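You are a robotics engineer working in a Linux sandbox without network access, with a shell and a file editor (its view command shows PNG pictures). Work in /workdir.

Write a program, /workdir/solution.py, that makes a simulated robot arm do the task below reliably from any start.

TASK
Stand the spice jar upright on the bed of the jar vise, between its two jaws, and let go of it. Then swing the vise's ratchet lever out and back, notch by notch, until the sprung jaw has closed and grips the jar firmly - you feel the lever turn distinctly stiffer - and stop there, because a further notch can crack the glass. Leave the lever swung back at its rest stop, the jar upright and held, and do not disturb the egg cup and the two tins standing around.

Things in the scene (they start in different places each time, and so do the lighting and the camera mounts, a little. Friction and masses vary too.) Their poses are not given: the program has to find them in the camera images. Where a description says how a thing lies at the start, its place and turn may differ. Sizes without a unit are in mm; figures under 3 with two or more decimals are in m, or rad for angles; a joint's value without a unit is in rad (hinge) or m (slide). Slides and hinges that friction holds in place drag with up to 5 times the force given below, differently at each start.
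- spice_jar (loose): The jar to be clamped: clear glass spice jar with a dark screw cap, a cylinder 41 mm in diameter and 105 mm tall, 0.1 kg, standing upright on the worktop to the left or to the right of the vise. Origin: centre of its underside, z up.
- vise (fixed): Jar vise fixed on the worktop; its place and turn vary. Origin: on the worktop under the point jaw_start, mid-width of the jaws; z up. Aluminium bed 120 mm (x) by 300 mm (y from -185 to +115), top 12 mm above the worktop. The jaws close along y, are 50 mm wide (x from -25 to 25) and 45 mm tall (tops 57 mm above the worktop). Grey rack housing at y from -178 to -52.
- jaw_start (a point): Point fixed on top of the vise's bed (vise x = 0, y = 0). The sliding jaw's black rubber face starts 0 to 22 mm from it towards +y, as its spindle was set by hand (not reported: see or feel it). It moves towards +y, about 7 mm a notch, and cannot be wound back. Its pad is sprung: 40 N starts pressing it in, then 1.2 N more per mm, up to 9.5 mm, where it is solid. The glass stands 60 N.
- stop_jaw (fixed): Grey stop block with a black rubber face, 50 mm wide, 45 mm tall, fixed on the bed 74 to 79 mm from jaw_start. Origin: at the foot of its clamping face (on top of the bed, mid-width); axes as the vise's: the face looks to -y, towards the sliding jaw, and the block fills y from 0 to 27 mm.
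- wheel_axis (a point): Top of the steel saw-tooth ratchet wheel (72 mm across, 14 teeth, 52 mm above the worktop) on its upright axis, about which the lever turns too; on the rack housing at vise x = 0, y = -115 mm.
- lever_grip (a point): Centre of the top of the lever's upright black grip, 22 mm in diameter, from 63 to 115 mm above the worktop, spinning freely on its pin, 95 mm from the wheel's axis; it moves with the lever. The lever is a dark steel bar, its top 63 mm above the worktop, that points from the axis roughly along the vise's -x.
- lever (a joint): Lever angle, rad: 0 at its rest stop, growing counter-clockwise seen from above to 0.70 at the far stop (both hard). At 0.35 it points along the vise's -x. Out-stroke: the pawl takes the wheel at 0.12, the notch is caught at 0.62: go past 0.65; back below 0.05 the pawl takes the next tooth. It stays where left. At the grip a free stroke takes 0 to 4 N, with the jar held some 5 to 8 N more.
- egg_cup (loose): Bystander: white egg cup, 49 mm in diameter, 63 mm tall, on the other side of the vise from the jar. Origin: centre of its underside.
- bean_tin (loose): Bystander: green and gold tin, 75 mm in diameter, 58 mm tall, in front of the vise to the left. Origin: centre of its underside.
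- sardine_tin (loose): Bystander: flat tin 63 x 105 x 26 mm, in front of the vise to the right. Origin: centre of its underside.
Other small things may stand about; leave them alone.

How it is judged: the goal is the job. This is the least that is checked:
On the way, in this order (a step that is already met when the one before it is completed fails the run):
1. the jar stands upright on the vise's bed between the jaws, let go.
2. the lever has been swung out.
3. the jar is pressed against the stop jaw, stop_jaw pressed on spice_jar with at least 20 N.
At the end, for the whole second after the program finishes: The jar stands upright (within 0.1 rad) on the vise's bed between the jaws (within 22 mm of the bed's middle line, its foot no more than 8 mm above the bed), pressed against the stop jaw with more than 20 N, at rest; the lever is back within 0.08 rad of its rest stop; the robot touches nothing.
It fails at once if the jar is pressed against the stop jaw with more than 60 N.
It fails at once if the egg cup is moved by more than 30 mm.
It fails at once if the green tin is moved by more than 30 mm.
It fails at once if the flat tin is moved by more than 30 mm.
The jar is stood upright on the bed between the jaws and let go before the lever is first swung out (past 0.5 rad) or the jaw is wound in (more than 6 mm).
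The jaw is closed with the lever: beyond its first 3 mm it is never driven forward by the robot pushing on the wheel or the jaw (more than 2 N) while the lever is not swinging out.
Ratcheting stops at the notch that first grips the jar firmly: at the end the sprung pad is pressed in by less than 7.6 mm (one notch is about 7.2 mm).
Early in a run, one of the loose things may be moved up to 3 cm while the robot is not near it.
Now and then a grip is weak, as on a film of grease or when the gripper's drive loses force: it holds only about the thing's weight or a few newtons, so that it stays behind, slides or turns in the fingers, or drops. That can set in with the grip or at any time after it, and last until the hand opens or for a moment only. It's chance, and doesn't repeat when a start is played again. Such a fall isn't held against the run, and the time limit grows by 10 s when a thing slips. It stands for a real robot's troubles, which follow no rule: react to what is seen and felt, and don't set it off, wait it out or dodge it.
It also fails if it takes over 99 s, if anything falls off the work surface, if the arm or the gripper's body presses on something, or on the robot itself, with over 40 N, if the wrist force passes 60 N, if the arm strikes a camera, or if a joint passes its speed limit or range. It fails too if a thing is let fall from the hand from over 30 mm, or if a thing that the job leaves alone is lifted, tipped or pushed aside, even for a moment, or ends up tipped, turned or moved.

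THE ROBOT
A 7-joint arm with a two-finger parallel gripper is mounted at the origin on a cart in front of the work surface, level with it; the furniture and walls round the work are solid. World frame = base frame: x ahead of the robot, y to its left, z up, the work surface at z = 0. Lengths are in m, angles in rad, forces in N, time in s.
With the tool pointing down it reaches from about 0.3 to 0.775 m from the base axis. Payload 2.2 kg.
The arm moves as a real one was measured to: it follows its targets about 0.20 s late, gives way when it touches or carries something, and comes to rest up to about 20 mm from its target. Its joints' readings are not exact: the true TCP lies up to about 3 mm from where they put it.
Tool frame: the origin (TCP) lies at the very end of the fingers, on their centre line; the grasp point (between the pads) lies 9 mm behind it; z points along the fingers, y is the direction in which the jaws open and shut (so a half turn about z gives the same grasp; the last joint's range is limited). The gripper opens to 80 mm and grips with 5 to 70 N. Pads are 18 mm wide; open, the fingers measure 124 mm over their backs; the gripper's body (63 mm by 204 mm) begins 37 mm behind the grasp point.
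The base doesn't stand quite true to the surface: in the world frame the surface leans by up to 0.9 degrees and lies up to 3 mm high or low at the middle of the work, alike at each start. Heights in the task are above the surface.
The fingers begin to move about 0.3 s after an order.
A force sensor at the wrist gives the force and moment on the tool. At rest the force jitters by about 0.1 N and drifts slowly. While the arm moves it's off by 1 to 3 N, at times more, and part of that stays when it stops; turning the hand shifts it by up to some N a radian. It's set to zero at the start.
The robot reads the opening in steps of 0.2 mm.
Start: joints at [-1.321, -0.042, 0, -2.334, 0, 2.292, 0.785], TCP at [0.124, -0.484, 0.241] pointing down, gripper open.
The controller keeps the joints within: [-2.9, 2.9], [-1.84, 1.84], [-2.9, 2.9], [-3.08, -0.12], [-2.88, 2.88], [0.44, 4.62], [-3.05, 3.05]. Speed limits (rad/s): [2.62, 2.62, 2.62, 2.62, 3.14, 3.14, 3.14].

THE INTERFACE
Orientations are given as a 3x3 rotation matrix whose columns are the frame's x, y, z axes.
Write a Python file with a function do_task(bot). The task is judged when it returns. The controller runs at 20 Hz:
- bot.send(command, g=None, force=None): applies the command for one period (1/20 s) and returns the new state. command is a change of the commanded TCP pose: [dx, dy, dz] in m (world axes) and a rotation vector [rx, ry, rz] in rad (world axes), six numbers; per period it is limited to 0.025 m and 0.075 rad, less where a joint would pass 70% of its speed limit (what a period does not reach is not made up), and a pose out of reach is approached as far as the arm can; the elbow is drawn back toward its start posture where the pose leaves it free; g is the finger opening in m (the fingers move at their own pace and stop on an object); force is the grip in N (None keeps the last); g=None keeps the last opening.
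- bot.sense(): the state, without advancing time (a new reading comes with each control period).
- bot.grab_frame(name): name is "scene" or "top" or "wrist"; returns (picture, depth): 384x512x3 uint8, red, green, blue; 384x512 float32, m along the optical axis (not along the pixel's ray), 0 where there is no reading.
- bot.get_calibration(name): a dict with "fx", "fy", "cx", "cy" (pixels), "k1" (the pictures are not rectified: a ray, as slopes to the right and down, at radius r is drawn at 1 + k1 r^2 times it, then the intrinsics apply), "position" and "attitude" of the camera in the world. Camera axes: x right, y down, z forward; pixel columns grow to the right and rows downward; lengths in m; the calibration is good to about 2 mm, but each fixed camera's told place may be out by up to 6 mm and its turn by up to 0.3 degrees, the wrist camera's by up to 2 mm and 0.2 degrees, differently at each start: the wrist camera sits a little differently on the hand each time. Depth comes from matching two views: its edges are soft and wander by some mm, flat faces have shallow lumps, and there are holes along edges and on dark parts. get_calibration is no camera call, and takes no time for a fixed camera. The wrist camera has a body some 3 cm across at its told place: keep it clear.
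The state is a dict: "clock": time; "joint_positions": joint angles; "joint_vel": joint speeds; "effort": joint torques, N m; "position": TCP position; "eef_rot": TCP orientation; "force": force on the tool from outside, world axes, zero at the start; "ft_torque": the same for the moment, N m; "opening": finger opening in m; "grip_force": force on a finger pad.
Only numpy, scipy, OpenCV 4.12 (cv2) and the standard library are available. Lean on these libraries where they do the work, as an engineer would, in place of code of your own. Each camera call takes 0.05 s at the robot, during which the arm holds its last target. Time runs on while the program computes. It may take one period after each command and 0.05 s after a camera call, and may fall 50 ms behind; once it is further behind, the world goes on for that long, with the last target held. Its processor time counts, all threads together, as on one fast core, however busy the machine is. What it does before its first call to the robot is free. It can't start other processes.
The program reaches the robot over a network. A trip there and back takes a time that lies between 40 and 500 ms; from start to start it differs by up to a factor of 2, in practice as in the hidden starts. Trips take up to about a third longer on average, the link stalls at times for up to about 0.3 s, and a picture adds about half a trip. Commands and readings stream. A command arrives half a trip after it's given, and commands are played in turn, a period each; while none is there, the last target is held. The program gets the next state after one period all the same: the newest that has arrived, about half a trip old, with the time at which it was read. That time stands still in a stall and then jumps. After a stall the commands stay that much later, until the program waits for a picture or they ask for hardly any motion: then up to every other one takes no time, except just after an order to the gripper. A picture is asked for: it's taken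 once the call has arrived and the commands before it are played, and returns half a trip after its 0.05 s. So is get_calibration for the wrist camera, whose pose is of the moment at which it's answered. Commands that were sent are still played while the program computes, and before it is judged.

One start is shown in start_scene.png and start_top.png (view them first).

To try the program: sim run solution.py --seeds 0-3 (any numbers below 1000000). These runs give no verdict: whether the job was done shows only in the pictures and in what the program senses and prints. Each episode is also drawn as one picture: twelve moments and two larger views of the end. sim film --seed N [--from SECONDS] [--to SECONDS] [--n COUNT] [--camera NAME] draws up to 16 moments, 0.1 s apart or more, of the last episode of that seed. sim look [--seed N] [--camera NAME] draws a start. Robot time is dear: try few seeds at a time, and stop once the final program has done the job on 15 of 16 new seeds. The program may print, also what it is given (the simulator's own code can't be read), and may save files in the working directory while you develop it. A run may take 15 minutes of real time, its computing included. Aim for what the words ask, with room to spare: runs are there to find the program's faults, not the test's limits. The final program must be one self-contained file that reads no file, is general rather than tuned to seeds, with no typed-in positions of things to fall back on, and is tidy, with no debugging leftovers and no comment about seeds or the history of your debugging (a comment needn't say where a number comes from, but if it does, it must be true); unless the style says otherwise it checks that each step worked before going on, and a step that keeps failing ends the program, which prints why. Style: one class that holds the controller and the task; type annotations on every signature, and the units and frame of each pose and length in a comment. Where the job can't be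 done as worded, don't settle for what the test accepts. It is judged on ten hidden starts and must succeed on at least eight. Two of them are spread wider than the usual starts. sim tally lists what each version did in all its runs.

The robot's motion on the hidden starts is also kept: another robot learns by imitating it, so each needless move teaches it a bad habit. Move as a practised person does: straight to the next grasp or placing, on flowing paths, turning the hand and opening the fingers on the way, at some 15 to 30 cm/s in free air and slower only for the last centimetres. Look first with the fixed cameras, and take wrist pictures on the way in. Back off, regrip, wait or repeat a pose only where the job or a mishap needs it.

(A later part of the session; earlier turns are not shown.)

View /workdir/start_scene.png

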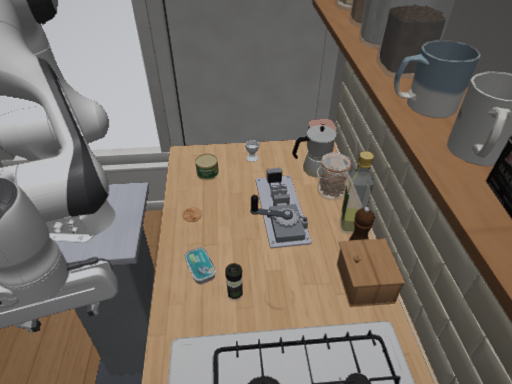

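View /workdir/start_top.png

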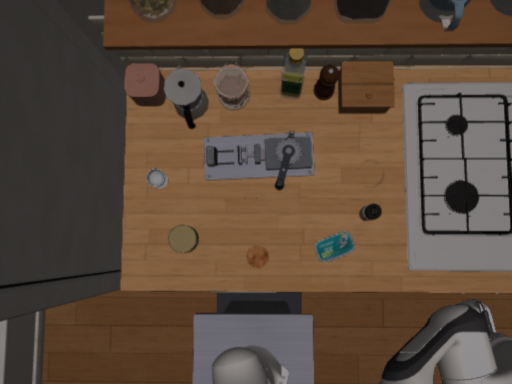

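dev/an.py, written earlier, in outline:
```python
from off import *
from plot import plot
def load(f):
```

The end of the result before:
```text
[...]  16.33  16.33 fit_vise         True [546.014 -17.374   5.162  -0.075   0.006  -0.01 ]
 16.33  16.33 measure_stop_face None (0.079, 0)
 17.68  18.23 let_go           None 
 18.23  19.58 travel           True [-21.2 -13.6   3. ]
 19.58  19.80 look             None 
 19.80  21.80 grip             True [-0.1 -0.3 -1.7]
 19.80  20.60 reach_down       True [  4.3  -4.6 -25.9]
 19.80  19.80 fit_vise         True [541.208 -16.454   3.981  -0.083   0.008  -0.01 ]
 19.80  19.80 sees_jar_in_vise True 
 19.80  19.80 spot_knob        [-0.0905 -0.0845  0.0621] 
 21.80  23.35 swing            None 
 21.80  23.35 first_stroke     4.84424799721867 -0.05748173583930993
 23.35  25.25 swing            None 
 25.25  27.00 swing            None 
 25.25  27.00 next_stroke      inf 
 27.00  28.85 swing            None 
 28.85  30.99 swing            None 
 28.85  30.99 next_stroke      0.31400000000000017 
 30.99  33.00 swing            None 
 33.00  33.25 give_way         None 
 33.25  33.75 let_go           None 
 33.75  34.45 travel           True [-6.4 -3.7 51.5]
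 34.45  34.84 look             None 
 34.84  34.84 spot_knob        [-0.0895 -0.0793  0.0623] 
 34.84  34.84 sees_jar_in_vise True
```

```bash
cd /workdir && cat > dev/t7.py <<'E'
from an import *
o,g=load(sys.argv[1]); t=g('clock');p=g('position');F=g('force');R=g('eef_rot');q=g('joint_positions')
T=np.array([x[0] for x in o['extra']['targets']]); B=np.array([x[1] for x in o['extra']['targets']])
a,b=float(sys.argv[2]),float(sys.argv[3])
for i in np.nonzero((t>=a)&(t<=b))[0]:
    print('%.2f'%t[i],(T[i][:3,3]*1e3).round(0),(p[i]*1e3).round(0),'pitchT %.2f H %.2f'%(pv(T[i])[4],pv(S.make_pose(R[i],p[i]))[4]),'bias',(B[i][:3]*1e3).round(0),B[i][3:].round(2),'F',F[i].round(1),'o %.3f'%g('opening')[i], 'cmd',(np.array(o['log'][i][0])[:3]*1e3).round(1))
E
python3 dev/t7.py data/run_216399340.pkl 5.4 12.6
```

```text
5.42 [ 561. -298.   81.] [ 562. -300.   82.] pitchT 0.01 H 0.01 bias [ 6. -2.  2.] [-0.   -0.01  0.01] F [ 1.5 -2.1  0. ] o 0.045 cmd [-0.1  0.3 -0. ]
5.47 [ 561. -298.   81.] [ 562. -300.   82.] pitchT 0.01 H 0.01 bias [ 6. -2.  2.] [-0.   -0.01  0.01] F [ 1.7 -2.8 -0.5] o 0.040 cmd [0. 0. 0.]
5.52 [ 561. -298.   83.] [ 562. -300.   82.] pitchT 0.01 H 0.01 bias [ 6. -1.  2.] [-0.   -0.01  0.01] F [ 1.3 -2.2  1.4] o 0.040 cmd [0.  0.  1.3]
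5.57 [ 561. -298.   85.] [ 562. -300.   82.] pitchT 0.01 H 0.01 bias [ 6. -1.  2.] [-0.   -0.01  0.01] F [ 1.3 -2.6  1.9] o 0.040 cmd [-0.2  0.4  2.1]
5.62 [ 561. -297.   89.] [ 562. -300.   82.] pitchT 0.01 H 0.01 bias [ 5. -1.  2.] [-0.   -0.01  0.01] F [ 0.8 -2.3  3. ] o 0.040 cmd [-0.2  0.4  4.1]
5.67 [ 561. -297.   95.] [ 562. -300.   82.] pitchT 0.01 H 0.01 bias [ 5. -0.  2.] [-0.   -0.01  0.01] F [ 1.  -2.4  2.5] o 0.040 cmd [-0.2  0.3  5.8]
5.72 [ 561. -297.  102.] [ 562. -300.   82.] pitchT 0.01 H 0.01 bias [ 5. -0.  2.] [-0.   -0.01  0.01] F [ 1.  -2.5  1.7] o 0.040 cmd [-0.1  0.3  7.5]
5.77 [ 561. -297.  111.] [ 562. -300.   82.] pitchT 0.01 H 0.01 bias [ 5. -0.  2.] [-0.   -0.01  0.01] F [ 1.6 -2.6  0.4] o 0.040 cmd [-0.1  0.3  9.2]
5.82 [ 561. -297.  122.] [ 563. -300.   82.] pitchT 0.01 H 0.01 bias [5. 0. 2.] [-0.   -0.01  0.01] F [ 1.2 -2.1 -1.2] o 0.040 cmd [-0.   0.2 10.9]
5.87 [ 561. -297.  135.] [ 563. -299.   82.] pitchT 0.01 H 0.01 bias [5. 0. 2.] [-0.   -0.01  0.01] F [ 1.5 -1.9 -1.5] o 0.040 cmd [-0.   0.2 12.4]
5.92 [ 561. -296.  146.] [ 564. -299.   84.] pitchT 0.01 H 0.01 bias [4. 0. 2.] [-0.   -0.01  0.01] F [ 1.2 -2.  -1.1] o 0.041 cmd [-0.   1.4 11.6]
5.97 [ 561. -296.  146.] [ 565. -299.   88.] pitchT 0.01 H 0.00 bias [4. 0. 2.] [-0.   -0.01  0.01] F [ 1.7 -1.8 -0.3] o 0.042 cmd [-0.2  0.   0. ]
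6.02 [ 561. -296.  146.] [ 566. -300.   94.] pitchT 0.01 H -0.00 bias [4. 0. 2.] [-0.   -0.01  0.01] F [ 1.6 -1.7 -1. ] o 0.043 cmd [-0.4  0.1  0. ]
6.07 [ 561. -296.  146.] [ 567. -300.  102.] pitchT 0.01 H -0.01 bias [3. 1. 2.] [-0.   -0.01  0.01] F [ 2.1 -2.3 -0.8] o 0.043 cmd [-0.5  0.1  0.1]
6.11 [ 561. -296.  146.] [ 568. -300.  110.] pitchT 0.01 H -0.01 bias [2. 1. 3.] [-0.   -0.01  0.01] F [ 2.4 -1.9 -0.9] o 0.043 cmd [-0.7  0.2  0.2]
6.17 [ 561. -296.  146.] [ 569. -300.  123.] pitchT 0.01 H -0.01 bias [1. 1. 3.] [ 0.   -0.    0.01] F [ 2.5 -1.5  1. ] o 0.043 cmd [-0.7  0.3  0.3]
6.21 [ 561. -296.  146.] [ 569. -300.  131.] pitchT 0.01 H -0.01 bias [0. 2. 3.] [ 0.   -0.    0.01] F [ 2.3 -2.   2.6] o 0.043 cmd [-0.9  0.5  0.3]
6.27 [ 561. -296.  146.] [ 569. -300.  140.] pitchT 0.01 H -0.01 bias [-1.  2.  2.] [0.   0.   0.01] F [ 2.6 -1.9  2. ] o 0.043 cmd [-0.9  0.5  0.1]
6.32 [ 561. -296.  146.] [ 569. -300.  145.] pitchT 0.01 H -0.01 bias [-2.  3.  1.] [0.   0.   0.01] F [ 1.6 -2.2  1.4] o 0.041 cmd [-1.1  0.5 -0.5]
6.37 [ 561. -296.  146.] [ 569. -300.  148.] pitchT 0.01 H -0.01 bias [-2.  3.  0.] [0.01 0.01 0.01] F [ 1.9 -2.6  1.5] o 0.037 cmd [-0.9  0.4 -1. ]
6.42 [ 561. -296.  145.] [ 569. -299.  149.] pitchT 0.01 H -0.01 bias [-3.  3. -0.] [0.01 0.01 0.01] F [ 1.8 -2.2  1.6] o 0.033 cmd [-0.7  0.2 -2.3]
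6.47 [ 561. -296.  143.] [ 568. -299.  148.] pitchT 0.01 H -0.01 bias [-3.  3. -0.] [0.01 0.01 0.01] F [ 2.2 -2.6  0.4] o 0.028 cmd [-0.5  0.  -2.4]
6.52 [ 562. -297.  144.] [ 567. -298.  147.] pitchT 0.01 H -0.00 bias [-3.  3. -0.] [0.01 0.01 0.01] F [ 2.1 -2.3 -0.2] o 0.023 cmd [ 0.9 -0.4  1. ]
6.57 [ 563. -297.  145.] [ 565. -298.  146.] pitchT 0.00 H -0.00 bias [-3.  3. -0.] [0.01 0.01 0.01] F [ 2.4 -2.2  0.1] o 0.018 cmd [ 1.1 -0.4  0.7]
6.62 [ 564. -297.  145.] [ 564. -297.  144.] pitchT 0.00 H 0.00 bias [-3.  3. -0.] [0.01 0.01 0.01] F [ 1.5 -2.  -0.2] o 0.013 cmd [ 0.6 -0.3  0.3]
6.67 [ 564. -297.  145.] [ 563. -297.  143.] pitchT 0.00 H 0.01 bias [-3.  3. -0.] [0.01 0.01 0.01] F [ 1.6 -2.5 -0.5] o 0.008 cmd [-0.  -0.  -0.4]
6.72 [ 563. -297.  143.] [ 562. -297.  142.] pitchT 0.01 H 0.01 bias [-3.  3. -0.] [0.01 0.01 0.01] F [ 1.  -2.7 -0.5] o 0.003 cmd [-1.4  0.4 -1.8]
6.77 [ 563. -297.  143.] [ 561. -296.  141.] pitchT 0.01 H 0.01 bias [-3.  3.  1.] [0.01 0.01 0.01] F [ 1.  -2.2 -0.2] o 0.001 cmd [0. 0. 0.]
6.82 [ 563. -297.  143.] [ 561. -296.  141.] pitchT 0.01 H 0.01 bias [-2.  3.  2.] [0.01 0.   0.01] F [ 1.4 -2.8  0.1] o 0.001 cmd [ 0.6 -0.1  1. ]
6.87 [ 563. -297.  143.] [ 561. -297.  141.] pitchT 0.01 H 0.01 bias [-2.  3.  2.] [0.01 0.   0.01] F [ 1.2 -2.8 -0. ] o 0.001 cmd [ 0.5 -0.1  0.8]
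6.92 [ 563. -297.  143.] [ 561. -296.  141.] pitchT 0.01 H 0.01 bias [-2.  3.  2.] [0.01 0.   0.01] F [ 1.3 -2.7 -0. ] o 0.001 cmd [ 0.4 -0.1  0.5]
6.97 [ 563. -297.  143.] [ 561. -296.  141.] pitchT 0.01 H 0.01 bias [-1.  3.  3.] [0.01 0.   0.01] F [ 1.1 -2.8  0.1] o 0.001 cmd [ 0.2 -0.1  0.3]
7.02 [ 563. -297.  143.] [ 561. -296.  141.] pitchT 0.01 H 0.01 bias [-1.  3.  3.] [0.01 0.   0.01] F [ 1.6 -2.5  0.4] o 0.001 cmd [ 0.2 -0.1  0.2]
7.07 [ 563. -297.  143.] [ 561. -296.  141.] pitchT 0.01 H 0.01 bias [-1.  3.  3.] [0.01 0.   0.01] F [ 1.4 -2.7  0.1] o 0.001 cmd [ 0.2 -0.1  0.2]
7.12 [ 563. -297.  143.] [ 561. -296.  141.] pitchT 0.01 H 0.01 bias [-1.  3.  3.] [0.01 0.   0.01] F [ 1.8 -2.6  0.2] o 0.001 cmd [ 0.2 -0.1  0.2]
7.17 [ 563. -297.  143.] [ 561. -296.  141.] pitchT 0.01 H 0.01 bias [-1.  3.  3.] [0.01 0.   0.01] F [ 1.6 -2.4  0.3] o 0.002 cmd [ 0.2 -0.1  0.2]
7.22 [ 563. -297.  143.] [ 561. -296.  141.] pitchT 0.01 H 0.01 bias [-1.  3.  4.] [0.01 0.   0.01] F [ 1.7 -2.5  0.1] o 0.006 cmd [ 0.2 -0.1  0.2]
7.27 [ 563. -297.  143.] [ 561. -296.  141.] pitchT 0.01 H 0.01 bias [-0.  2.  4.] [ 0.01 -0.    0.01] F [ 1.9 -2.7  0.4] o 0.011 cmd [ 0.2 -0.1  0.2]
7.32 [ 563. -297.  143.] [ 561. -296.  141.] pitchT 0.01 H 0.01 bias [-0.  2.  4.] [ 0.01 -0.    0.01] F [ 1.7 -2.7  0. ] o 0.015 cmd [ 0.2 -0.1  0.2]
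7.37 [ 563. -297.  143.] [ 561. -296.  141.] pitchT 0.01 H 0.01 bias [-0.  2.  4.] [ 0.01 -0.    0.01] F [ 1.8 -2.5  0.2] o 0.020 cmd [ 0.2 -0.1  0.2]
7.42 [ 563. -297.  143.] [ 561. -296.  141.] pitchT 0.01 H 0.01 bias [0. 2. 4.] [ 0.01 -0.    0.01] F [ 1.8 -2.6  0.3] o 0.025 cmd [ 0.2 -0.1  0.2]
7.47 [ 563. -297.  143.] [ 561. -296.  141.] pitchT 0.01 H 0.01 bias [0. 2. 5.] [ 0.   -0.    0.01] F [ 1.7 -2.7  0.5] o 0.030 cmd [ 0.2 -0.1  0.2]
7.52 [ 563. -297.  143.] [ 561. -296.  141.] pitchT 0.01 H 0.01 bias [0. 2. 5.] [ 0.   -0.    0.01] F [ 1.9 -2.6  0.3] o 0.035 cmd [ 0.2 -0.1  0.2]
7.87 [ 564. -297.  142.] [ 561. -296.  141.] pitchT 0.01 H 0.01 bias [1. 2. 5.] [ 0.   -0.    0.01] F [ 1.8 -2.2  0.4] o 0.068 cmd [ 1.4 -0.3 -0.2]
7.92 [ 566. -297.  142.] [ 561. -296.  141.] pitchT 0.01 H 0.01 bias [1. 2. 6.] [ 0.   -0.    0.01] F [ 2.1 -2.5  0.2] o 0.069 cmd [ 2.4 -0.6 -0.2]
7.97 [ 570. -298.  140.] [ 561. -296.  141.] pitchT 0.01 H 0.01 bias [1. 1. 6.] [ 0.   -0.01  0.01] F [ 2.  -2.4  0.3] o 0.070 cmd [ 4.  -0.8 -1. ]
8.02 [ 573. -299.  139.] [ 561. -296.  141.] pitchT 0.01 H 0.01 bias [2. 1. 6.] [ 0.   -0.01  0.01] F [ 1.9 -2.4  0.3] o 0.070 cmd [ 3.6 -0.7 -1. ]
8.07 [ 575. -299.  138.] [ 561. -296.  141.] pitchT 0.03 H 0.01 bias [2. 1. 6.] [ 0.   -0.01  0.01] F [ 1.7 -2.6 -0. ] o 0.070 cmd [ 2.2 -0.5 -0.5]
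8.12 [ 577. -299.  138.] [ 561. -296.  141.] pitchT 0.06 H 0.01 bias [2. 1. 6.] [ 0.   -0.01  0.01] F [ 1.2 -2.7  0.1] o 0.070 cmd [ 1.8 -0.4 -0.5]
8.17 [ 578. -300.  137.] [ 562. -296.  142.] pitchT 0.10 H 0.01 bias [3. 1. 6.] [ 0.   -0.01  0.01] F [ 1.7 -2.4 -0.2] o 0.070 cmd [ 1.9 -0.4 -0.6]
8.22 [ 580. -300.  137.] [ 563. -296.  143.] pitchT 0.14 H 0.01 bias [3. 1. 6.] [ 0.   -0.01  0.01] F [ 1.4 -2.3 -0. ] o 0.070 cmd [ 1.9 -0.4 -0.8]
8.27 [ 581. -300.  136.] [ 565. -296.  144.] pitchT 0.19 H 0.01 bias [3. 1. 5.] [ 0.   -0.01  0.01] F [ 1.5 -2.3  0.8] o 0.070 cmd [ 1.8 -0.4 -0.9]
8.32 [ 582. -300.  136.] [ 566. -296.  144.] pitchT 0.24 H 0.02 bias [4. 1. 5.] [ 0.   -0.01  0.01] F [ 1.7 -2.1  0.6] o 0.070 cmd [ 1.6 -0.4 -0.9]
8.37 [ 583. -301.  135.] [ 566. -295.  145.] pitchT 0.28 H 0.04 bias [4. 0. 4.] [ 0.   -0.01  0.01] F [ 1.  -2.2 -0. ] o 0.070 cmd [ 1.5 -0.4 -0.9]
8.42 [ 584. -301.  135.] [ 567. -295.  145.] pitchT 0.33 H 0.07 bias [ 5. -0.  4.] [ 0.   -0.01  0.01] F [ 1.7 -2.1  0.3] o 0.070 cmd [ 1.6 -0.5 -0.9]
8.47 [ 585. -301.  134.] [ 567. -294.  146.] pitchT 0.37 H 0.10 bias [ 5. -0.  3.] [-0.   -0.01  0.01] F [ 1.6 -2.1 -0.3] o 0.070 cmd [ 1.6 -0.5 -0.9]
8.52 [ 586. -301.  134.] [ 568. -293.  146.] pitchT 0.41 H 0.14 bias [ 6. -1.  3.] [-0.   -0.02  0.01] F [ 1.5 -2.2  0.3] o 0.070 cmd [ 1.6 -0.6 -0.9]
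8.56 [ 587. -301.  134.] [ 569. -293.  147.] pitchT 0.44 H 0.17 bias [ 7. -1.  2.] [-0.   -0.02  0.01] F [ 2.5 -1.8 -0.1] o 0.070 cmd [ 1.6 -0.6 -0.9]
8.62 [ 588. -302.  133.] [ 571. -293.  147.] pitchT 0.48 H 0.22 bias [ 7. -2.  2.] [-0.01 -0.02  0.01] F [ 2.3 -2.6  0.7] o 0.070 cmd [ 1.6 -0.6 -1. ]
8.66 [ 589. -302.  133.] [ 572. -293.  147.] pitchT 0.50 H 0.25 bias [ 8. -2.  1.] [-0.01 -0.02  0.  ] F [ 3.3 -2.2  0.8] o 0.070 cmd [ 1.6 -0.7 -1.1]
8.72 [ 590. -302.  133.] [ 574. -293.  146.] pitchT 0.53 H 0.30 bias [ 8. -3.  0.] [-0.01 -0.02  0.  ] F [ 2.9 -3.   1.3] o 0.070 cmd [ 1.5 -0.7 -1.1]
8.77 [ 591. -302.  132.] [ 576. -294.  145.] pitchT 0.55 H 0.34 bias [ 9. -3. -1.] [-0.01 -0.02  0.  ] F [ 3.3 -2.7  0.6] o 0.070 cmd [ 1.5 -0.7 -1.1]
8.82 [ 592. -302.  132.] [ 578. -294.  144.] pitchT 0.57 H 0.37 bias [ 9. -4. -1.] [-0.02 -0.02  0.  ] F [ 2.5 -2.9  0.2] o 0.070 cmd [ 1.4 -0.7 -1. ]
8.87 [ 593. -302.  132.] [ 580. -295.  142.] pitchT 0.59 H 0.41 bias [ 9. -4. -2.] [-0.02 -0.02  0.  ] F [ 2.8 -2.9  0.4] o 0.070 cmd [ 1.5 -0.6 -1. ]
8.92 [ 594. -303.  131.] [ 581. -296.  140.] pitchT 0.60 H 0.44 bias [10. -5. -2.] [-0.02 -0.02  0.  ] F [ 3.1 -2.4 -0.1] o 0.070 cmd [ 1.5 -0.6 -0.9]
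8.97 [ 597. -303.  130.] [ 581. -296.  137.] pitchT 0.61 H 0.48 bias [10. -5. -2.] [-0.02 -0.02  0.  ] F [ 2.5 -2.5  0.1] o 0.070 cmd [ 2.6 -0.8 -1. ]
9.02 [ 599. -303.  130.] [ 581. -297.  133.] pitchT 0.61 H 0.51 bias [11. -5. -1.] [-0.03 -0.02  0.  ] F [ 4.4 -2.6  0.4] o 0.070 cmd [ 2.4 -0.7 -0.5]
9.07 [ 600. -304.  129.] [ 580. -297.  128.] pitchT 0.61 H 0.54 bias [12. -6.  1.] [-0.03 -0.02  0.  ] F [ 3.9 -3.4  1. ] o 0.070 cmd [ 1.6 -0.6  0.4]
9.12 [ 600. -304.  129.] [ 578. -296.  122.] pitchT 0.61 H 0.58 bias [14. -6.  3.] [-0.03 -0.03  0.  ] F [ 4.5 -4.3  2. ] o 0.070 cmd [ 2.  -0.6  1.1]
9.38 [ 600. -304.  128.] [ 573. -299.   78.] pitchT 0.61 H 0.69 bias [18. -7. 15.] [-0.04 -0.05  0.01] F [ 1.9 -2.3 -5.2] o 0.070 cmd [ 0.8 -0.6  1.2]
9.43 [ 599. -304.  126.] [ 582. -303.   82.] pitchT 0.61 H 0.66 bias [18. -6. 18.] [-0.04 -0.05  0.01] F [ 3.7 -3.4 -4. ] o 0.070 cmd [ 3.4 -0.4 10.6]
9.48 [ 596. -304.  122.] [ 591. -306.   92.] pitchT 0.61 H 0.63 bias [18. -5. 20.] [-0.04 -0.04  0.01] F [ 4.7 -3.5 -1.2] o 0.070 cmd [-2.2  0.5 -1. ]
9.53 [ 593. -304.  118.] [ 598. -308.  104.] pitchT 0.61 H 0.61 bias [17. -4. 21.] [-0.03 -0.04  0.01] F [ 4.8 -4.7  1.2] o 0.070 cmd [-3.3  0.6 -2.7]
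9.58 [ 594. -305.  115.] [ 604. -309.  115.] pitchT 0.61 H 0.59 bias [17. -4. 21.] [-0.03 -0.04  0.01] F [ 3.9 -2.4  2.3] o 0.070 cmd [ 0.   0.2 -1.7]
9.63 [ 597. -306.  115.] [ 609. -309.  124.] pitchT 0.60 H 0.57 bias [17. -4. 21.] [-0.03 -0.04  0.01] F [ 4.5 -2.3  1.7] o 0.070 cmd [ 2.5 -0.9  0. ]
9.68 [ 601. -307.  118.] [ 612. -309.  131.] pitchT 0.59 H 0.56 bias [17. -4. 21.] [-0.03 -0.04  0.01] F [ 4.4 -2.5  2.3] o 0.070 cmd [ 4.  -1.1  3. ]
9.73 [ 606. -308.  125.] [ 613. -309.  136.] pitchT 0.57 H 0.55 bias [17. -4. 21.] [-0.03 -0.04  0.01] F [ 4.5 -2.4  2.5] o 0.070 cmd [ 5.3 -1.1  6.6]
9.78 [ 613. -309.  136.] [ 614. -309.  138.] pitchT 0.55 H 0.55 bias [17. -4. 21.] [-0.03 -0.04  0.01] F [ 3.9 -2.4  1.9] o 0.070 cmd [ 7.1 -1.1 11.2]
9.83 [ 613. -309.  137.] [ 613. -309.  139.] pitchT 0.55 H 0.55 bias [17. -4. 20.] [-0.03 -0.04  0.01] F [ 3.9 -2.4  0.8] o 0.070 cmd [0.  0.  0.7]
9.88 [ 613. -309.  138.] [ 613. -309.  139.] pitchT 0.55 H 0.55 bias [17. -4. 20.] [-0.03 -0.04  0.01] F [ 4.  -2.4 -0.3] o 0.070 cmd [-0.  -0.1  1.4]
9.93 [ 613. -309.  140.] [ 614. -309.  140.] pitchT 0.55 H 0.54 bias [16. -4. 20.] [-0.03 -0.03  0.01] F [ 3.5 -2.4 -0.7] o 0.070 cmd [-0.1 -0.   1.2]
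9.98 [ 613. -309.  141.] [ 617. -311.  142.] pitchT 0.55 H 0.53 bias [16. -4. 20.] [-0.03 -0.03  0.01] F [ 3.7 -2.7 -0.4] o 0.070 cmd [-0.4  0.1  0.5]
10.25 [ 612. -309.  140.] [ 625. -314.  159.] pitchT 0.55 H 0.50 bias [12. -3. 14.] [-0.02 -0.02  0.01] F [ 4.  -2.   1.2] o 0.070 cmd [-2.   0.5 -0.5]
10.30 [ 610. -309.  140.] [ 625. -314.  160.] pitchT 0.55 H 0.50 bias [12. -2. 11.] [-0.02 -0.01  0.01] F [ 3.5 -2.1  0.7] o 0.070 cmd [-4.8  1.5 -5.8]
10.35 [ 608. -309.  140.] [ 625. -314.  161.] pitchT 0.55 H 0.50 bias [12. -2. 10.] [-0.02 -0.01  0.01] F [ 3.4 -2.   0.5] o 0.070 cmd [-3.2  0.7 -3.2]
10.40 [ 604. -308.  139.] [ 625. -314.  160.] pitchT 0.55 H 0.50 bias [12. -2.  9.] [-0.02 -0.01  0.01] F [ 3.7 -2.2  0.6] o 0.070 cmd [-3.5  0.6 -2. ]
10.44 [ 600. -308.  138.] [ 625. -314.  160.] pitchT 0.55 H 0.50 bias [12. -2.  9.] [-0.02 -0.01  0.01] F [ 3.7 -2.2  0.4] o 0.070 cmd [-3.8  0.7 -1.6]
10.50 [ 597. -307.  137.] [ 624. -314.  158.] pitchT 0.54 H 0.50 bias [12. -2.  8.] [-0.01 -0.    0.01] F [ 3.6 -2.6  2. ] o 0.070 cmd [-2.7  0.5 -1.2]
10.55 [ 595. -307.  137.] [ 624. -314.  156.] pitchT 0.52 H 0.51 bias [12. -2.  8.] [-0.01  0.    0.01] F [ 3.3 -2.5  2.1] o 0.070 cmd [-1.9  0.4 -1. ]
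10.60 [ 594. -307.  137.] [ 623. -314.  152.] pitchT 0.50 H 0.51 bias [11. -1.  8.] [-0.01  0.01  0.01] F [ 4.  -3.2  0.6] o 0.070 cmd [-2.   0.5 -0.8]
10.65 [ 592. -307.  136.] [ 622. -314.  147.] pitchT 0.47 H 0.51 bias [10. -1.  8.] [-0.01  0.02  0.01] F [ 3.6 -2.6  0.5] o 0.070 cmd [-2.5  0.6 -0.5]
10.70 [ 591. -306.  136.] [ 621. -315.  142.] pitchT 0.44 H 0.51 bias [8. 0. 8.] [-0.01  0.03  0.  ] F [ 4.1 -1.8  0.5] o 0.070 cmd [-2.9  0.7 -0.1]
10.75 [ 589. -306.  136.] [ 621. -315.  138.] pitchT 0.41 H 0.50 bias [6. 1. 9.] [-0.01  0.03  0.  ] F [ 4.  -2.6 -0.8] o 0.070 cmd [-3.1  0.8  0.2]
10.80 [ 588. -306.  135.] [ 621. -316.  136.] pitchT 0.38 H 0.49 bias [5. 2. 9.] [-0.    0.04  0.  ] F [ 3.8 -2.2 -1.2] o 0.070 cmd [-3.2  0.9  0.3]
10.85 [ 587. -306.  135.] [ 622. -318.  135.] pitchT 0.34 H 0.48 bias [ 3.  2. 10.] [-0.    0.04  0.  ] F [ 4.2 -2.2 -1.1] o 0.070 cmd [-3.2  1.   0.3]
10.90 [ 585. -306.  135.] [ 623. -319.  136.] pitchT 0.30 H 0.46 bias [ 1.  3. 10.] [ 0.    0.05 -0.  ] F [ 3.6 -2.1 -1.5] o 0.070 cmd [-3.3  1.1  0. ]
10.95 [ 583. -305.  134.] [ 626. -321.  141.] pitchT 0.26 H 0.43 bias [-1.  4.  9.] [ 0.    0.06 -0.  ] F [ 3.5 -1.9 -0.4] o 0.070 cmd [-3.6  1.2 -0.4]
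11.00 [ 582. -305.  134.] [ 629. -323.  147.] pitchT 0.21 H 0.39 bias [-4.  6.  8.] [ 0.01  0.06 -0.  ] F [ 3.1 -2.3 -1.2] o 0.070 cmd [-4.   1.3 -1. ]
11.05 [ 580. -305.  134.] [ 634. -325.  156.] pitchT 0.16 H 0.35 bias [-6.  7.  6.] [ 0.01  0.07 -0.01] F [ 2.9 -1.2 -0.5] o 0.070 cmd [-4.4  1.4 -1.7]
11.10 [ 577. -305.  133.] [ 638. -328.  166.] pitchT 0.12 H 0.30 bias [-9.  8.  3.] [ 0.02  0.08 -0.01] F [ 3.2 -2.   0.5] o 0.070 cmd [-4.7  1.5 -2.3]
11.15 [ 575. -304.  133.] [ 642. -330.  177.] pitchT 0.08 H 0.26 bias [-12.   9.   0.] [ 0.02  0.09 -0.01] F [ 3.7 -2.1  0.1] o 0.070 cmd [-4.9  1.5 -2.9]
11.20 [ 573. -304.  132.] [ 646. -333.  189.] pitchT 0.05 H 0.20 bias [-15.  11.  -3.] [ 0.03  0.11 -0.01] F [ 4.5 -2.   1. ] o 0.070 cmd [-5.   1.6 -3.5]
11.25 [ 571. -304.  132.] [ 649. -335.  199.] pitchT 0.03 H 0.15 bias [-17.  12.  -7.] [ 0.03  0.13 -0.01] F [ 3.9 -2.2  2.6] o 0.070 cmd [-5.   1.7 -4.1]
11.30 [ 569. -303.  131.] [ 651. -338.  209.] pitchT 0.01 H 0.10 bias [-19.  13. -11.] [ 0.04  0.16 -0.01] F [ 3.5 -1.5  3.7] o 0.070 cmd [-5.1  1.8 -4.6]
11.35 [ 566. -303.  131.] [ 651. -339.  215.] pitchT 0.01 H 0.06 bias [-18.  14. -14.] [ 0.04  0.17 -0.01] F [ 3.5 -2.5  3.9] o 0.070 cmd [-4.3  1.6 -4.4]
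11.40 [ 564. -303.  130.] [ 647. -339.  217.] pitchT 0.01 H 0.03 bias [-18.  15. -16.] [ 0.04  0.18 -0.01] F [ 3.5 -2.9  4.6] o 0.070 cmd [-1.8  1.1 -3.2]
11.45 [ 563. -303.  130.] [ 639. -338.  213.] pitchT 0.01 H 0.02 bias [-18.  16. -17.] [ 0.04  0.17 -0.01] F [ 3.9 -2.7  5.4] o 0.070 cmd [-0.3  0.8 -2.1]
11.49 [ 562. -303.  130.] [ 628. -334.  203.] pitchT 0.01 H 0.03 bias [-18.  16. -18.] [ 0.04  0.16 -0.  ] F [ 3.3 -2.9  4.6] o 0.070 cmd [-0.9  0.8 -1.6]
11.76 [ 562. -302.  129.] [ 548. -296.  107.] pitchT 0.01 H 0.20 bias [-15.  15. -14.] [ 0.04  0.12 -0.  ] F [ 0.6 -0.6 -3.5] o 0.070 cmd [-0.3  0.8 -2.4]
11.82 [ 562. -302.  127.] [ 544. -292.  101.] pitchT 0.01 H 0.20 bias [-12.  12.  -6.] [0.03 0.1  0.  ] F [ 1.8 -2.1 -1.9] o 0.070 cmd [ 3.3 -1.2  2.5]
11.87 [ 563. -302.  122.] [ 543. -291.   99.] pitchT 0.01 H 0.20 bias [-11.  11.  -2.] [ 0.03  0.1  -0.  ] F [ 2.3 -1.8 -1. ] o 0.070 cmd [ 4.4 -2.5  3.4]
11.92 [ 564. -302.  117.] [ 543. -290.  100.] pitchT 0.01 H 0.20 bias [-11.  10.   1.] [0.03 0.09 0.  ] F [ 2.6 -2.4 -0.5] o 0.070 cmd [ 1.4 -1.  -1.7]
11.97 [ 564. -302.  111.] [ 544. -290.  101.] pitchT 0.01 H 0.20 bias [-10.  10.   4.] [0.03 0.09 0.  ] F [ 2.4 -2.9 -0.5] o 0.070 cmd [ 0.5 -0.5 -2.8]
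12.02 [ 564. -302.  105.] [ 546. -291.  103.] pitchT 0.01 H 0.18 bias [-10.  10.   6.] [0.03 0.08 0.  ] F [ 2.1 -2.3 -0.5] o 0.070 cmd [ 0.4 -0.4 -3. ]
12.07 [ 564. -302.   99.] [ 549. -292.  105.] pitchT 0.01 H 0.16 bias [-9.  9.  8.] [0.03 0.07 0.  ] F [ 2.1 -2.8  0. ] o 0.070 cmd [ 0.6 -0.5 -3.2]
12.12 [ 564. -302.   93.] [ 551. -293.  108.] pitchT 0.00 H 0.15 bias [-8.  8.  9.] [0.03 0.06 0.  ] F [ 2.7 -2.1  0.7] o 0.070 cmd [ 0.7 -0.6 -3.8]
12.17 [ 564. -302.   89.] [ 552. -294.  109.] pitchT 0.00 H 0.14 bias [-8.  8. 10.] [0.03 0.05 0.  ] F [ 2.7 -2.2  1.4] o 0.070 cmd [ 0.7 -0.6 -3.3]
12.21 [ 564. -302.   85.] [ 553. -294.  110.] pitchT 0.00 H 0.13 bias [-7.  8. 11.] [0.02 0.05 0.  ] F [ 2.  -1.9  1.1] o 0.070 cmd [ 0.6 -0.5 -2.6]
12.27 [ 564. -302.   83.] [ 554. -295.  109.] pitchT 0.00 H 0.11 bias [-7.  7. 11.] [0.02 0.04 0.  ] F [ 2.1 -2.8  1. ] o 0.070 cmd [ 0.5 -0.4 -1.8]
12.32 [ 564. -302.   82.] [ 555. -295.  107.] pitchT 0.00 H 0.10 bias [-6.  7. 11.] [0.02 0.04 0.01] F [ 1.8 -2.1  0.7] o 0.070 cmd [ 0.4 -0.3 -0.9]
12.37 [ 564. -302.   81.] [ 555. -295.  104.] pitchT 0.00 H 0.09 bias [-6.  7. 10.] [0.02 0.04 0.01] F [ 2.2 -2.2  0.6] o 0.070 cmd [ 0.5 -0.3 -1.2]
12.42 [ 564. -302.   81.] [ 554. -295.  102.] pitchT 0.00 H 0.09 bias [-5.  6. 10.] [0.02 0.03 0.01] F [ 1.8 -2.1  0.6] o 0.070 cmd [ 0.6 -0.4 -0.3]
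12.47 [ 564. -302.   81.] [ 554. -295.   99.] pitchT 0.00 H 0.08 bias [-4.  6.  9.] [0.02 0.03 0.01] F [ 1.9 -2.   0.5] o 0.070 cmd [ 0.8 -0.4 -0.6]
12.52 [ 564. -302.   81.] [ 553. -295.   97.] pitchT 0.00 H 0.07 bias [-3.  5.  8.] [0.02 0.03 0.01] F [ 2.  -2.4 -0.1] o 0.070 cmd [ 0.9 -0.5 -0.8]
12.57 [ 564. -302.   81.] [ 553. -296.   96.] pitchT 0.00 H 0.07 bias [-2.  5.  7.] [0.02 0.02 0.01] F [ 1.7 -2.5 -0.6] o 0.070 cmd [ 0.9 -0.5 -0.8]
```

```bash
cd /workdir && cat > dev/t8.py <<'E'
from an import *
o,g=load(sys.argv[1]); t=g('clock');p=g('position');q=g('joint_positions');qd=g('joint_vel')
a,b=float(sys.argv[2]),float(sys.argv[3])
for i in np.nonzero((t>=a)&(t<=b))[0]:
    print('%.2f'%t[i],(p[i]*1e3).round(0),q[i].round(2),qd[i].round(2),np.array(o['log'][i][0])[3:].round(3))
E
python3 dev/t8.py data/run_216399340.pkl 7.8 12.6
```

```text
7.87 [ 561. -296.  141.] [-0.54  0.48  0.06 -1.88 -0.06  2.36  0.45] [ 0. -0. -0.  0.  0.  0. -0.] [-0.    -0.001  0.   ]
7.92 [ 561. -296.  141.] [-0.54  0.48  0.06 -1.88 -0.06  2.36  0.45] [ 0. -0. -0. -0.  0.  0.  0.] [-0.001 -0.001 -0.   ]
7.97 [ 561. -296.  141.] [-0.54  0.48  0.06 -1.88 -0.06  2.36  0.45] [ 0.  0. -0. -0. -0.  0.  0.] [-0.    -0.001 -0.   ]
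8.02 [ 561. -296.  141.] [-0.54  0.48  0.06 -1.88 -0.06  2.36  0.45] [ 0.  0. -0.  0.  0.  0. -0.] [ 0.     0.003 -0.   ]
8.07 [ 561. -296.  141.] [-0.53  0.48  0.06 -1.88 -0.06  2.36  0.45] [ 0.01  0.   -0.01  0.01  0.    0.   -0.  ] [ 0.002  0.019 -0.   ]
8.12 [ 561. -296.  141.] [-0.53  0.48  0.06 -1.88 -0.06  2.36  0.45] [ 0.02  0.   -0.01  0.02  0.01  0.   -0.  ] [ 0.003  0.027 -0.   ]
8.17 [ 562. -296.  142.] [-0.53  0.48  0.06 -1.88 -0.06  2.36  0.45] [ 0.02  0.   -0.01  0.05  0.    0.   -0.  ] [ 0.004  0.038 -0.   ]
8.22 [ 563. -296.  143.] [-0.53  0.48  0.06 -1.88 -0.06  2.36  0.45] [ 0.04  0.03 -0.02  0.1   0.   -0.02 -0.  ] [ 0.005  0.043 -0.001]
8.27 [ 565. -296.  144.] [-0.53  0.48  0.05 -1.87 -0.06  2.35  0.45] [ 0.07  0.07 -0.04  0.2   0.   -0.24  0.  ] [ 0.005  0.047 -0.001]
8.32 [ 566. -296.  144.] [-0.52  0.49  0.05 -1.86 -0.06  2.33  0.45] [ 0.11  0.13 -0.07  0.33  0.   -0.5   0.  ] [ 0.005  0.047 -0.001]
8.37 [ 566. -295.  145.] [-0.52  0.5   0.05 -1.84 -0.06  2.3   0.45] [ 0.14  0.2  -0.09  0.48 -0.   -0.76  0.  ] [ 0.005  0.045 -0.001]
8.42 [ 567. -295.  145.] [-0.51  0.51  0.04 -1.81 -0.06  2.26  0.45] [ 0.17  0.29 -0.11  0.64 -0.   -0.98  0.  ] [ 0.004  0.044 -0.001]
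8.47 [ 567. -294.  146.] [-0.5   0.52  0.04 -1.77 -0.06  2.2   0.45] [ 0.19  0.37 -0.12  0.79 -0.06 -1.14  0.02] [ 0.003  0.039 -0.001]
8.52 [ 568. -293.  146.] [-0.49  0.54  0.03 -1.73 -0.07  2.14  0.45] [ 0.2   0.46 -0.12  0.92 -0.11 -1.24  0.07] [ 0.002  0.038 -0.001]
8.56 [ 569. -293.  147.] [-0.48  0.57  0.02 -1.69 -0.07  2.09  0.46] [ 0.2   0.52 -0.12  1.01 -0.14 -1.28  0.09] [ 0.002  0.033 -0.001]
8.62 [ 571. -293.  147.] [-0.47  0.6   0.02 -1.63 -0.08  2.01  0.46] [ 0.2   0.6  -0.12  1.09 -0.14 -1.29  0.1 ] [ 0.001  0.032 -0.001]
8.66 [ 572. -293.  147.] [-0.46  0.62  0.01 -1.58 -0.09  1.96  0.47] [ 0.2   0.64 -0.11  1.13 -0.14 -1.27  0.09] [ 0.001  0.027 -0.001]
8.72 [ 574. -293.  146.] [-0.45  0.66  0.01 -1.51 -0.1   1.89  0.47] [ 0.19  0.69 -0.11  1.18 -0.13 -1.23  0.08] [ 0.001  0.026 -0.001]
8.77 [ 576. -294.  145.] [-0.44  0.7   0.   -1.45 -0.1   1.83  0.47] [ 0.18  0.72 -0.11  1.2  -0.12 -1.18  0.07] [-0.     0.021 -0.001]
8.82 [ 578. -294.  144.] [-0.43  0.73 -0.   -1.39 -0.11  1.77  0.48] [ 0.16  0.75 -0.11  1.22 -0.11 -1.15  0.05] [-0.     0.019 -0.001]
8.87 [ 580. -295.  142.] [-0.43  0.77 -0.01 -1.33 -0.11  1.71  0.48] [ 0.15  0.76 -0.11  1.21 -0.09 -1.1   0.03] [-0.     0.016 -0.001]
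8.92 [ 581. -296.  140.] [-0.42  0.81 -0.02 -1.27 -0.12  1.66  0.48] [ 0.13  0.78 -0.11  1.18 -0.08 -1.07  0.01] [-0.001  0.014 -0.001]
8.97 [ 581. -296.  137.] [-0.41  0.85 -0.02 -1.22 -0.12  1.61  0.48] [ 0.12  0.79 -0.1   1.16 -0.07 -1.01  0.  ] [-0.002  0.005 -0.001]
9.02 [ 581. -297.  133.] [-0.41  0.89 -0.03 -1.16 -0.12  1.56  0.48] [ 0.1   0.8  -0.1   1.13 -0.05 -0.98  0.  ] [-0.002 -0.    -0.   ]
9.07 [ 580. -297.  128.] [-0.4   0.93 -0.03 -1.1  -0.13  1.51  0.48] [ 0.09  0.82 -0.1   1.1  -0.04 -0.96  0.  ] [-0.003 -0.    -0.   ]
9.12 [ 578. -296.  122.] [-0.4   0.97 -0.04 -1.05 -0.13  1.46  0.48] [ 0.07  0.85 -0.09  1.06 -0.02 -0.96  0.  ] [-0.003 -0.002  0.   ]
9.38 [ 573. -299.   78.] [-0.39  1.19 -0.06 -0.77 -0.13  1.3   0.48] [ 0.02  0.57 -0.09  1.13 -0.   -0.12  0.  ] [-0.004 -0.005  0.001]
9.43 [ 582. -303.   82.] [-0.39  1.22 -0.06 -0.72 -0.13  1.3   0.48] [ 0.02  0.35 -0.06  1.14  0.   -0.13 -0.  ] [-0.005 -0.019  0.005]
9.48 [ 591. -306.   92.] [-0.39  1.23 -0.07 -0.66 -0.13  1.29  0.48] [ 0.02  0.14 -0.02  0.95  0.   -0.23  0.  ] [0.002 0.002 0.   ]
9.53 [ 598. -308.  104.] [-0.39  1.23 -0.07 -0.62 -0.13  1.28  0.48] [ 0.02 -0.02 -0.    0.66  0.   -0.2  -0.  ] [0.002 0.004 0.001]
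9.58 [ 604. -309.  115.] [-0.39  1.23 -0.07 -0.6  -0.13  1.27  0.48] [ 0.03 -0.11  0.    0.35 -0.    0.02 -0.  ] [ 0.002  0.005 -0.001]
9.63 [ 609. -309.  124.] [-0.38  1.22 -0.07 -0.59 -0.13  1.27  0.48] [ 0.03 -0.21 -0.    0.06  0.    0.    0.  ] [-0.003 -0.006 -0.002]
9.68 [ 612. -309.  131.] [-0.38  1.21 -0.07 -0.59 -0.13  1.27  0.48] [ 0.03 -0.23 -0.   -0.09  0.    0.07 -0.  ] [-0.005 -0.011 -0.001]
9.73 [ 613. -309.  136.] [-0.38  1.2  -0.07 -0.6  -0.13  1.28  0.48] [ 0.02 -0.24  0.   -0.26 -0.    0.13 -0.  ] [-0.007 -0.017 -0.   ]
9.78 [ 614. -309.  138.] [-0.38  1.19 -0.07 -0.61 -0.13  1.28  0.48] [ 0.01 -0.14 -0.   -0.18 -0.    0.03 -0.  ] [-0.01  -0.025  0.002]
9.83 [ 613. -309.  139.] [-0.38  1.19 -0.07 -0.61 -0.13  1.28  0.48] [-0. -0.  0.  0. -0. -0.  0.] [-0.  0. -0.]
9.88 [ 613. -309.  139.] [-0.38  1.19 -0.07 -0.61 -0.13  1.28  0.48] [-0.    0.02 -0.    0.03 -0.   -0.01 -0.  ] [ 0.  0. -0.]
9.93 [ 614. -309.  140.] [-0.38  1.19 -0.07 -0.61 -0.13  1.28  0.48] [-0.    0.1  -0.02  0.25 -0.    0.   -0.  ] [ 0.     0.001 -0.   ]
9.98 [ 617. -311.  142.] [-0.38  1.19 -0.07 -0.59 -0.13  1.28  0.48] [ 0.    0.1  -0.03  0.37 -0.    0.    0.  ] [ 0.001  0.002 -0.   ]
10.25 [ 625. -314.  159.] [-0.38  1.2  -0.07 -0.53 -0.13  1.27  0.48] [ 0.    0.01 -0.    0.09  0.   -0.04 -0.  ] [ 0.002  0.003 -0.   ]
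10.30 [ 625. -314.  160.] [-0.38  1.2  -0.07 -0.53 -0.13  1.27  0.48] [ 0.    0.02 -0.    0.06 -0.   -0.02 -0.  ] [ 0.007  0.013 -0.001]
10.35 [ 625. -314.  161.] [-0.38  1.2  -0.07 -0.52 -0.13  1.27  0.48] [ 0.    0.02 -0.    0.04  0.   -0.01 -0.  ] [0.003 0.005 0.   ]
10.40 [ 625. -314.  160.] [-0.38  1.2  -0.07 -0.52 -0.13  1.26  0.48] [-0.    0.02 -0.    0.02  0.    0.    0.  ] [ 0.002  0.003 -0.   ]
10.44 [ 625. -314.  160.] [-0.38  1.21 -0.07 -0.52 -0.13  1.26  0.48] [-0.    0.02 -0.   -0.   -0.    0.   -0.  ] [ 0.001  0.001 -0.   ]
10.50 [ 624. -314.  158.] [-0.38  1.21 -0.07 -0.53 -0.13  1.27  0.48] [ 0.   -0.02 -0.   -0.13  0.    0.02 -0.  ] [ 0.001 -0.009  0.   ]
10.55 [ 624. -314.  156.] [-0.38  1.2  -0.07 -0.54 -0.13  1.27  0.48] [ 0.01 -0.1  -0.   -0.38  0.    0.22  0.  ] [ 0.    -0.014  0.001]
10.60 [ 623. -314.  152.] [-0.38  1.2  -0.07 -0.56 -0.13  1.29  0.48] [ 0.01 -0.19  0.   -0.59  0.    0.36  0.  ] [ 0.    -0.016  0.001]
10.65 [ 622. -314.  147.] [-0.38  1.18 -0.07 -0.6  -0.13  1.31  0.48] [ 0.   -0.28 -0.   -0.75 -0.    0.47 -0.  ] [ 0.    -0.017  0.   ]
10.70 [ 621. -315.  142.] [-0.38  1.17 -0.07 -0.64 -0.13  1.33  0.48] [ 0.   -0.37  0.   -0.88 -0.    0.59  0.  ] [ 0.    -0.021  0.   ]
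10.75 [ 621. -315.  138.] [-0.38  1.15 -0.07 -0.68 -0.13  1.37  0.48] [-0.   -0.44  0.   -0.97  0.    0.68  0.  ] [-0.    -0.025  0.   ]
10.80 [ 621. -316.  136.] [-0.38  1.12 -0.07 -0.73 -0.13  1.4   0.48] [-0.   -0.5   0.   -1.   -0.    0.75 -0.  ] [-0.    -0.028  0.   ]
10.85 [ 622. -318.  135.] [-0.38  1.1  -0.07 -0.78 -0.13  1.44  0.48] [ 0.   -0.57  0.   -1.   -0.    0.81 -0.  ] [-0.    -0.031 -0.   ]
10.90 [ 623. -319.  136.] [-0.38  1.07 -0.07 -0.83 -0.13  1.48  0.48] [-0.   -0.64  0.   -0.99 -0.    0.88 -0.  ] [-0.    -0.035 -0.   ]
10.95 [ 626. -321.  141.] [-0.38  1.03 -0.07 -0.88 -0.13  1.53  0.48] [-0.   -0.71  0.   -0.98  0.    0.94  0.  ] [-0.    -0.037 -0.   ]
11.00 [ 629. -323.  147.] [-0.38  1.   -0.07 -0.93 -0.13  1.58  0.48] [-0.01 -0.77  0.   -0.98  0.05  0.99  0.  ] [ 0.    -0.039 -0.   ]
11.05 [ 634. -325.  156.] [-0.38  0.96 -0.07 -0.98 -0.12  1.63  0.48] [-0.03 -0.82  0.   -0.99  0.09  1.05 -0.  ] [ 0.001 -0.04  -0.   ]
11.10 [ 638. -328.  166.] [-0.38  0.91 -0.07 -1.03 -0.12  1.68  0.48] [-0.05 -0.85  0.   -1.    0.13  1.11 -0.  ] [ 0.001 -0.037 -0.   ]
11.15 [ 642. -330.  177.] [-0.38  0.87 -0.07 -1.08 -0.11  1.74  0.48] [-0.06 -0.87  0.   -1.03  0.16  1.16 -0.  ] [ 0.002 -0.029 -0.   ]
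11.20 [ 646. -333.  189.] [-0.39  0.83 -0.07 -1.13 -0.1   1.8   0.48] [-0.09 -0.87  0.02 -1.05  0.18  1.22  0.  ] [ 0.003 -0.018 -0.   ]
11.25 [ 649. -335.  199.] [-0.39  0.78 -0.07 -1.19 -0.09  1.86  0.48] [-0.13 -0.86  0.05 -1.09  0.2   1.26  0.  ] [ 0.004 -0.005 -0.   ]
11.30 [ 651. -338.  209.] [-0.4   0.74 -0.07 -1.24 -0.08  1.92  0.48] [-0.16 -0.82  0.08 -1.13  0.21  1.24 -0.03] [0.005 0.009 0.   ]
11.35 [ 651. -339.  215.] [-0.41  0.7  -0.06 -1.3  -0.07  1.98  0.48] [-0.17 -0.76  0.09 -1.17  0.21  1.12 -0.09] [0.005 0.022 0.001]
11.40 [ 647. -339.  217.] [-0.42  0.67 -0.06 -1.36 -0.06  2.03  0.47] [-0.17 -0.67  0.09 -1.23  0.19  0.92 -0.12] [0.003 0.017 0.001]
11.45 [ 639. -338.  213.] [-0.43  0.64 -0.05 -1.42 -0.05  2.07  0.47] [-0.15 -0.55  0.08 -1.3   0.14  0.65 -0.11] [0.002 0.005 0.001]
11.49 [ 628. -334.  203.] [-0.43  0.62 -0.05 -1.48 -0.05  2.09  0.46] [-0.12 -0.43  0.06 -1.36  0.09  0.4  -0.09] [ 0.    -0.006  0.001]
11.76 [ 548. -296.  107.] [-0.44  0.6  -0.04 -1.75 -0.05  2.16  0.46] [ 0.   -0.01  0.04 -0.42  0.    0.22  0.  ] [ 0.    -0.008  0.001]
11.82 [ 544. -292.  101.] [-0.44  0.6  -0.04 -1.77 -0.05  2.17  0.46] [-0.   -0.01  0.03 -0.18  0.    0.1   0.  ] [-0.008 -0.048  0.004]
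11.87 [ 543. -291.   99.] [-0.44  0.59 -0.04 -1.77 -0.05  2.17  0.46] [ 0.   -0.03  0.01 -0.07 -0.    0.03 -0.  ] [-0.006 -0.015  0.001]
11.92 [ 543. -290.  100.] [-0.44  0.59 -0.04 -1.78 -0.05  2.17  0.46] [ 0.   -0.06  0.   -0.03 -0.    0.02 -0.  ] [-0.002 -0.002 -0.   ]
11.97 [ 544. -290.  101.] [-0.44  0.59 -0.04 -1.78 -0.05  2.18  0.46] [-0.   -0.09  0.   -0.08  0.    0.19 -0.  ] [-0.002 -0.006  0.   ]
12.02 [ 546. -291.  103.] [-0.44  0.58 -0.04 -1.79 -0.05  2.19  0.46] [-0.01 -0.13  0.01 -0.17  0.05  0.46 -0.04] [-0.003 -0.01   0.001]
12.07 [ 549. -292.  105.] [-0.44  0.58 -0.04 -1.79 -0.04  2.22  0.46] [-0.01 -0.13  0.01 -0.14  0.04  0.37 -0.04] [-0.003 -0.012  0.001]
12.12 [ 551. -293.  108.] [-0.44  0.57 -0.04 -1.8  -0.04  2.23  0.45] [-0.01 -0.11  0.01 -0.1   0.02  0.26 -0.02] [-0.002 -0.011  0.001]
12.17 [ 552. -294.  109.] [-0.44  0.57 -0.04 -1.81 -0.04  2.24  0.45] [-0.02 -0.07  0.01 -0.1   0.02  0.25 -0.03] [-0.001 -0.008  0.001]
12.21 [ 553. -294.  110.] [-0.44  0.56 -0.04 -1.81 -0.04  2.26  0.45] [-0.02 -0.05  0.01 -0.12  0.03  0.29 -0.03] [-0.    -0.006  0.001]
12.27 [ 554. -295.  109.] [-0.44  0.56 -0.04 -1.82 -0.04  2.27  0.45] [-0.03 -0.    0.02 -0.14  0.04  0.37 -0.05] [-0.    -0.005  0.   ]
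12.32 [ 555. -295.  107.] [-0.45  0.56 -0.04 -1.83 -0.04  2.29  0.45] [-0.04 -0.    0.03 -0.19  0.04  0.39 -0.06] [-0.    -0.005  0.   ]
12.37 [ 555. -295.  104.] [-0.45  0.56 -0.03 -1.84 -0.03  2.31  0.44] [-0.05 -0.    0.03 -0.2   0.04  0.37 -0.06] [-0.001 -0.004  0.   ]
12.42 [ 554. -295.  102.] [-0.45  0.56 -0.03 -1.84 -0.03  2.33  0.44] [-0.05  0.    0.03 -0.18  0.04  0.33 -0.06] [-0.001 -0.004  0.   ]
12.47 [ 554. -295.   99.] [-0.45  0.56 -0.03 -1.85 -0.03  2.35  0.44] [-0.05  0.01  0.03 -0.15  0.04  0.28 -0.06] [-0.001 -0.004  0.   ]
12.52 [ 553. -295.   97.] [-0.46  0.56 -0.03 -1.86 -0.03  2.36  0.44] [-0.05  0.01  0.03 -0.12  0.03  0.23 -0.05] [-0.001 -0.004  0.   ]
12.57 [ 553. -296.   96.] [-0.46  0.56 -0.03 -1.86 -0.03  2.37  0.43] [-0.04  0.01  0.03 -0.09  0.03  0.19 -0.04] [-0.001 -0.004  0.   ]
```

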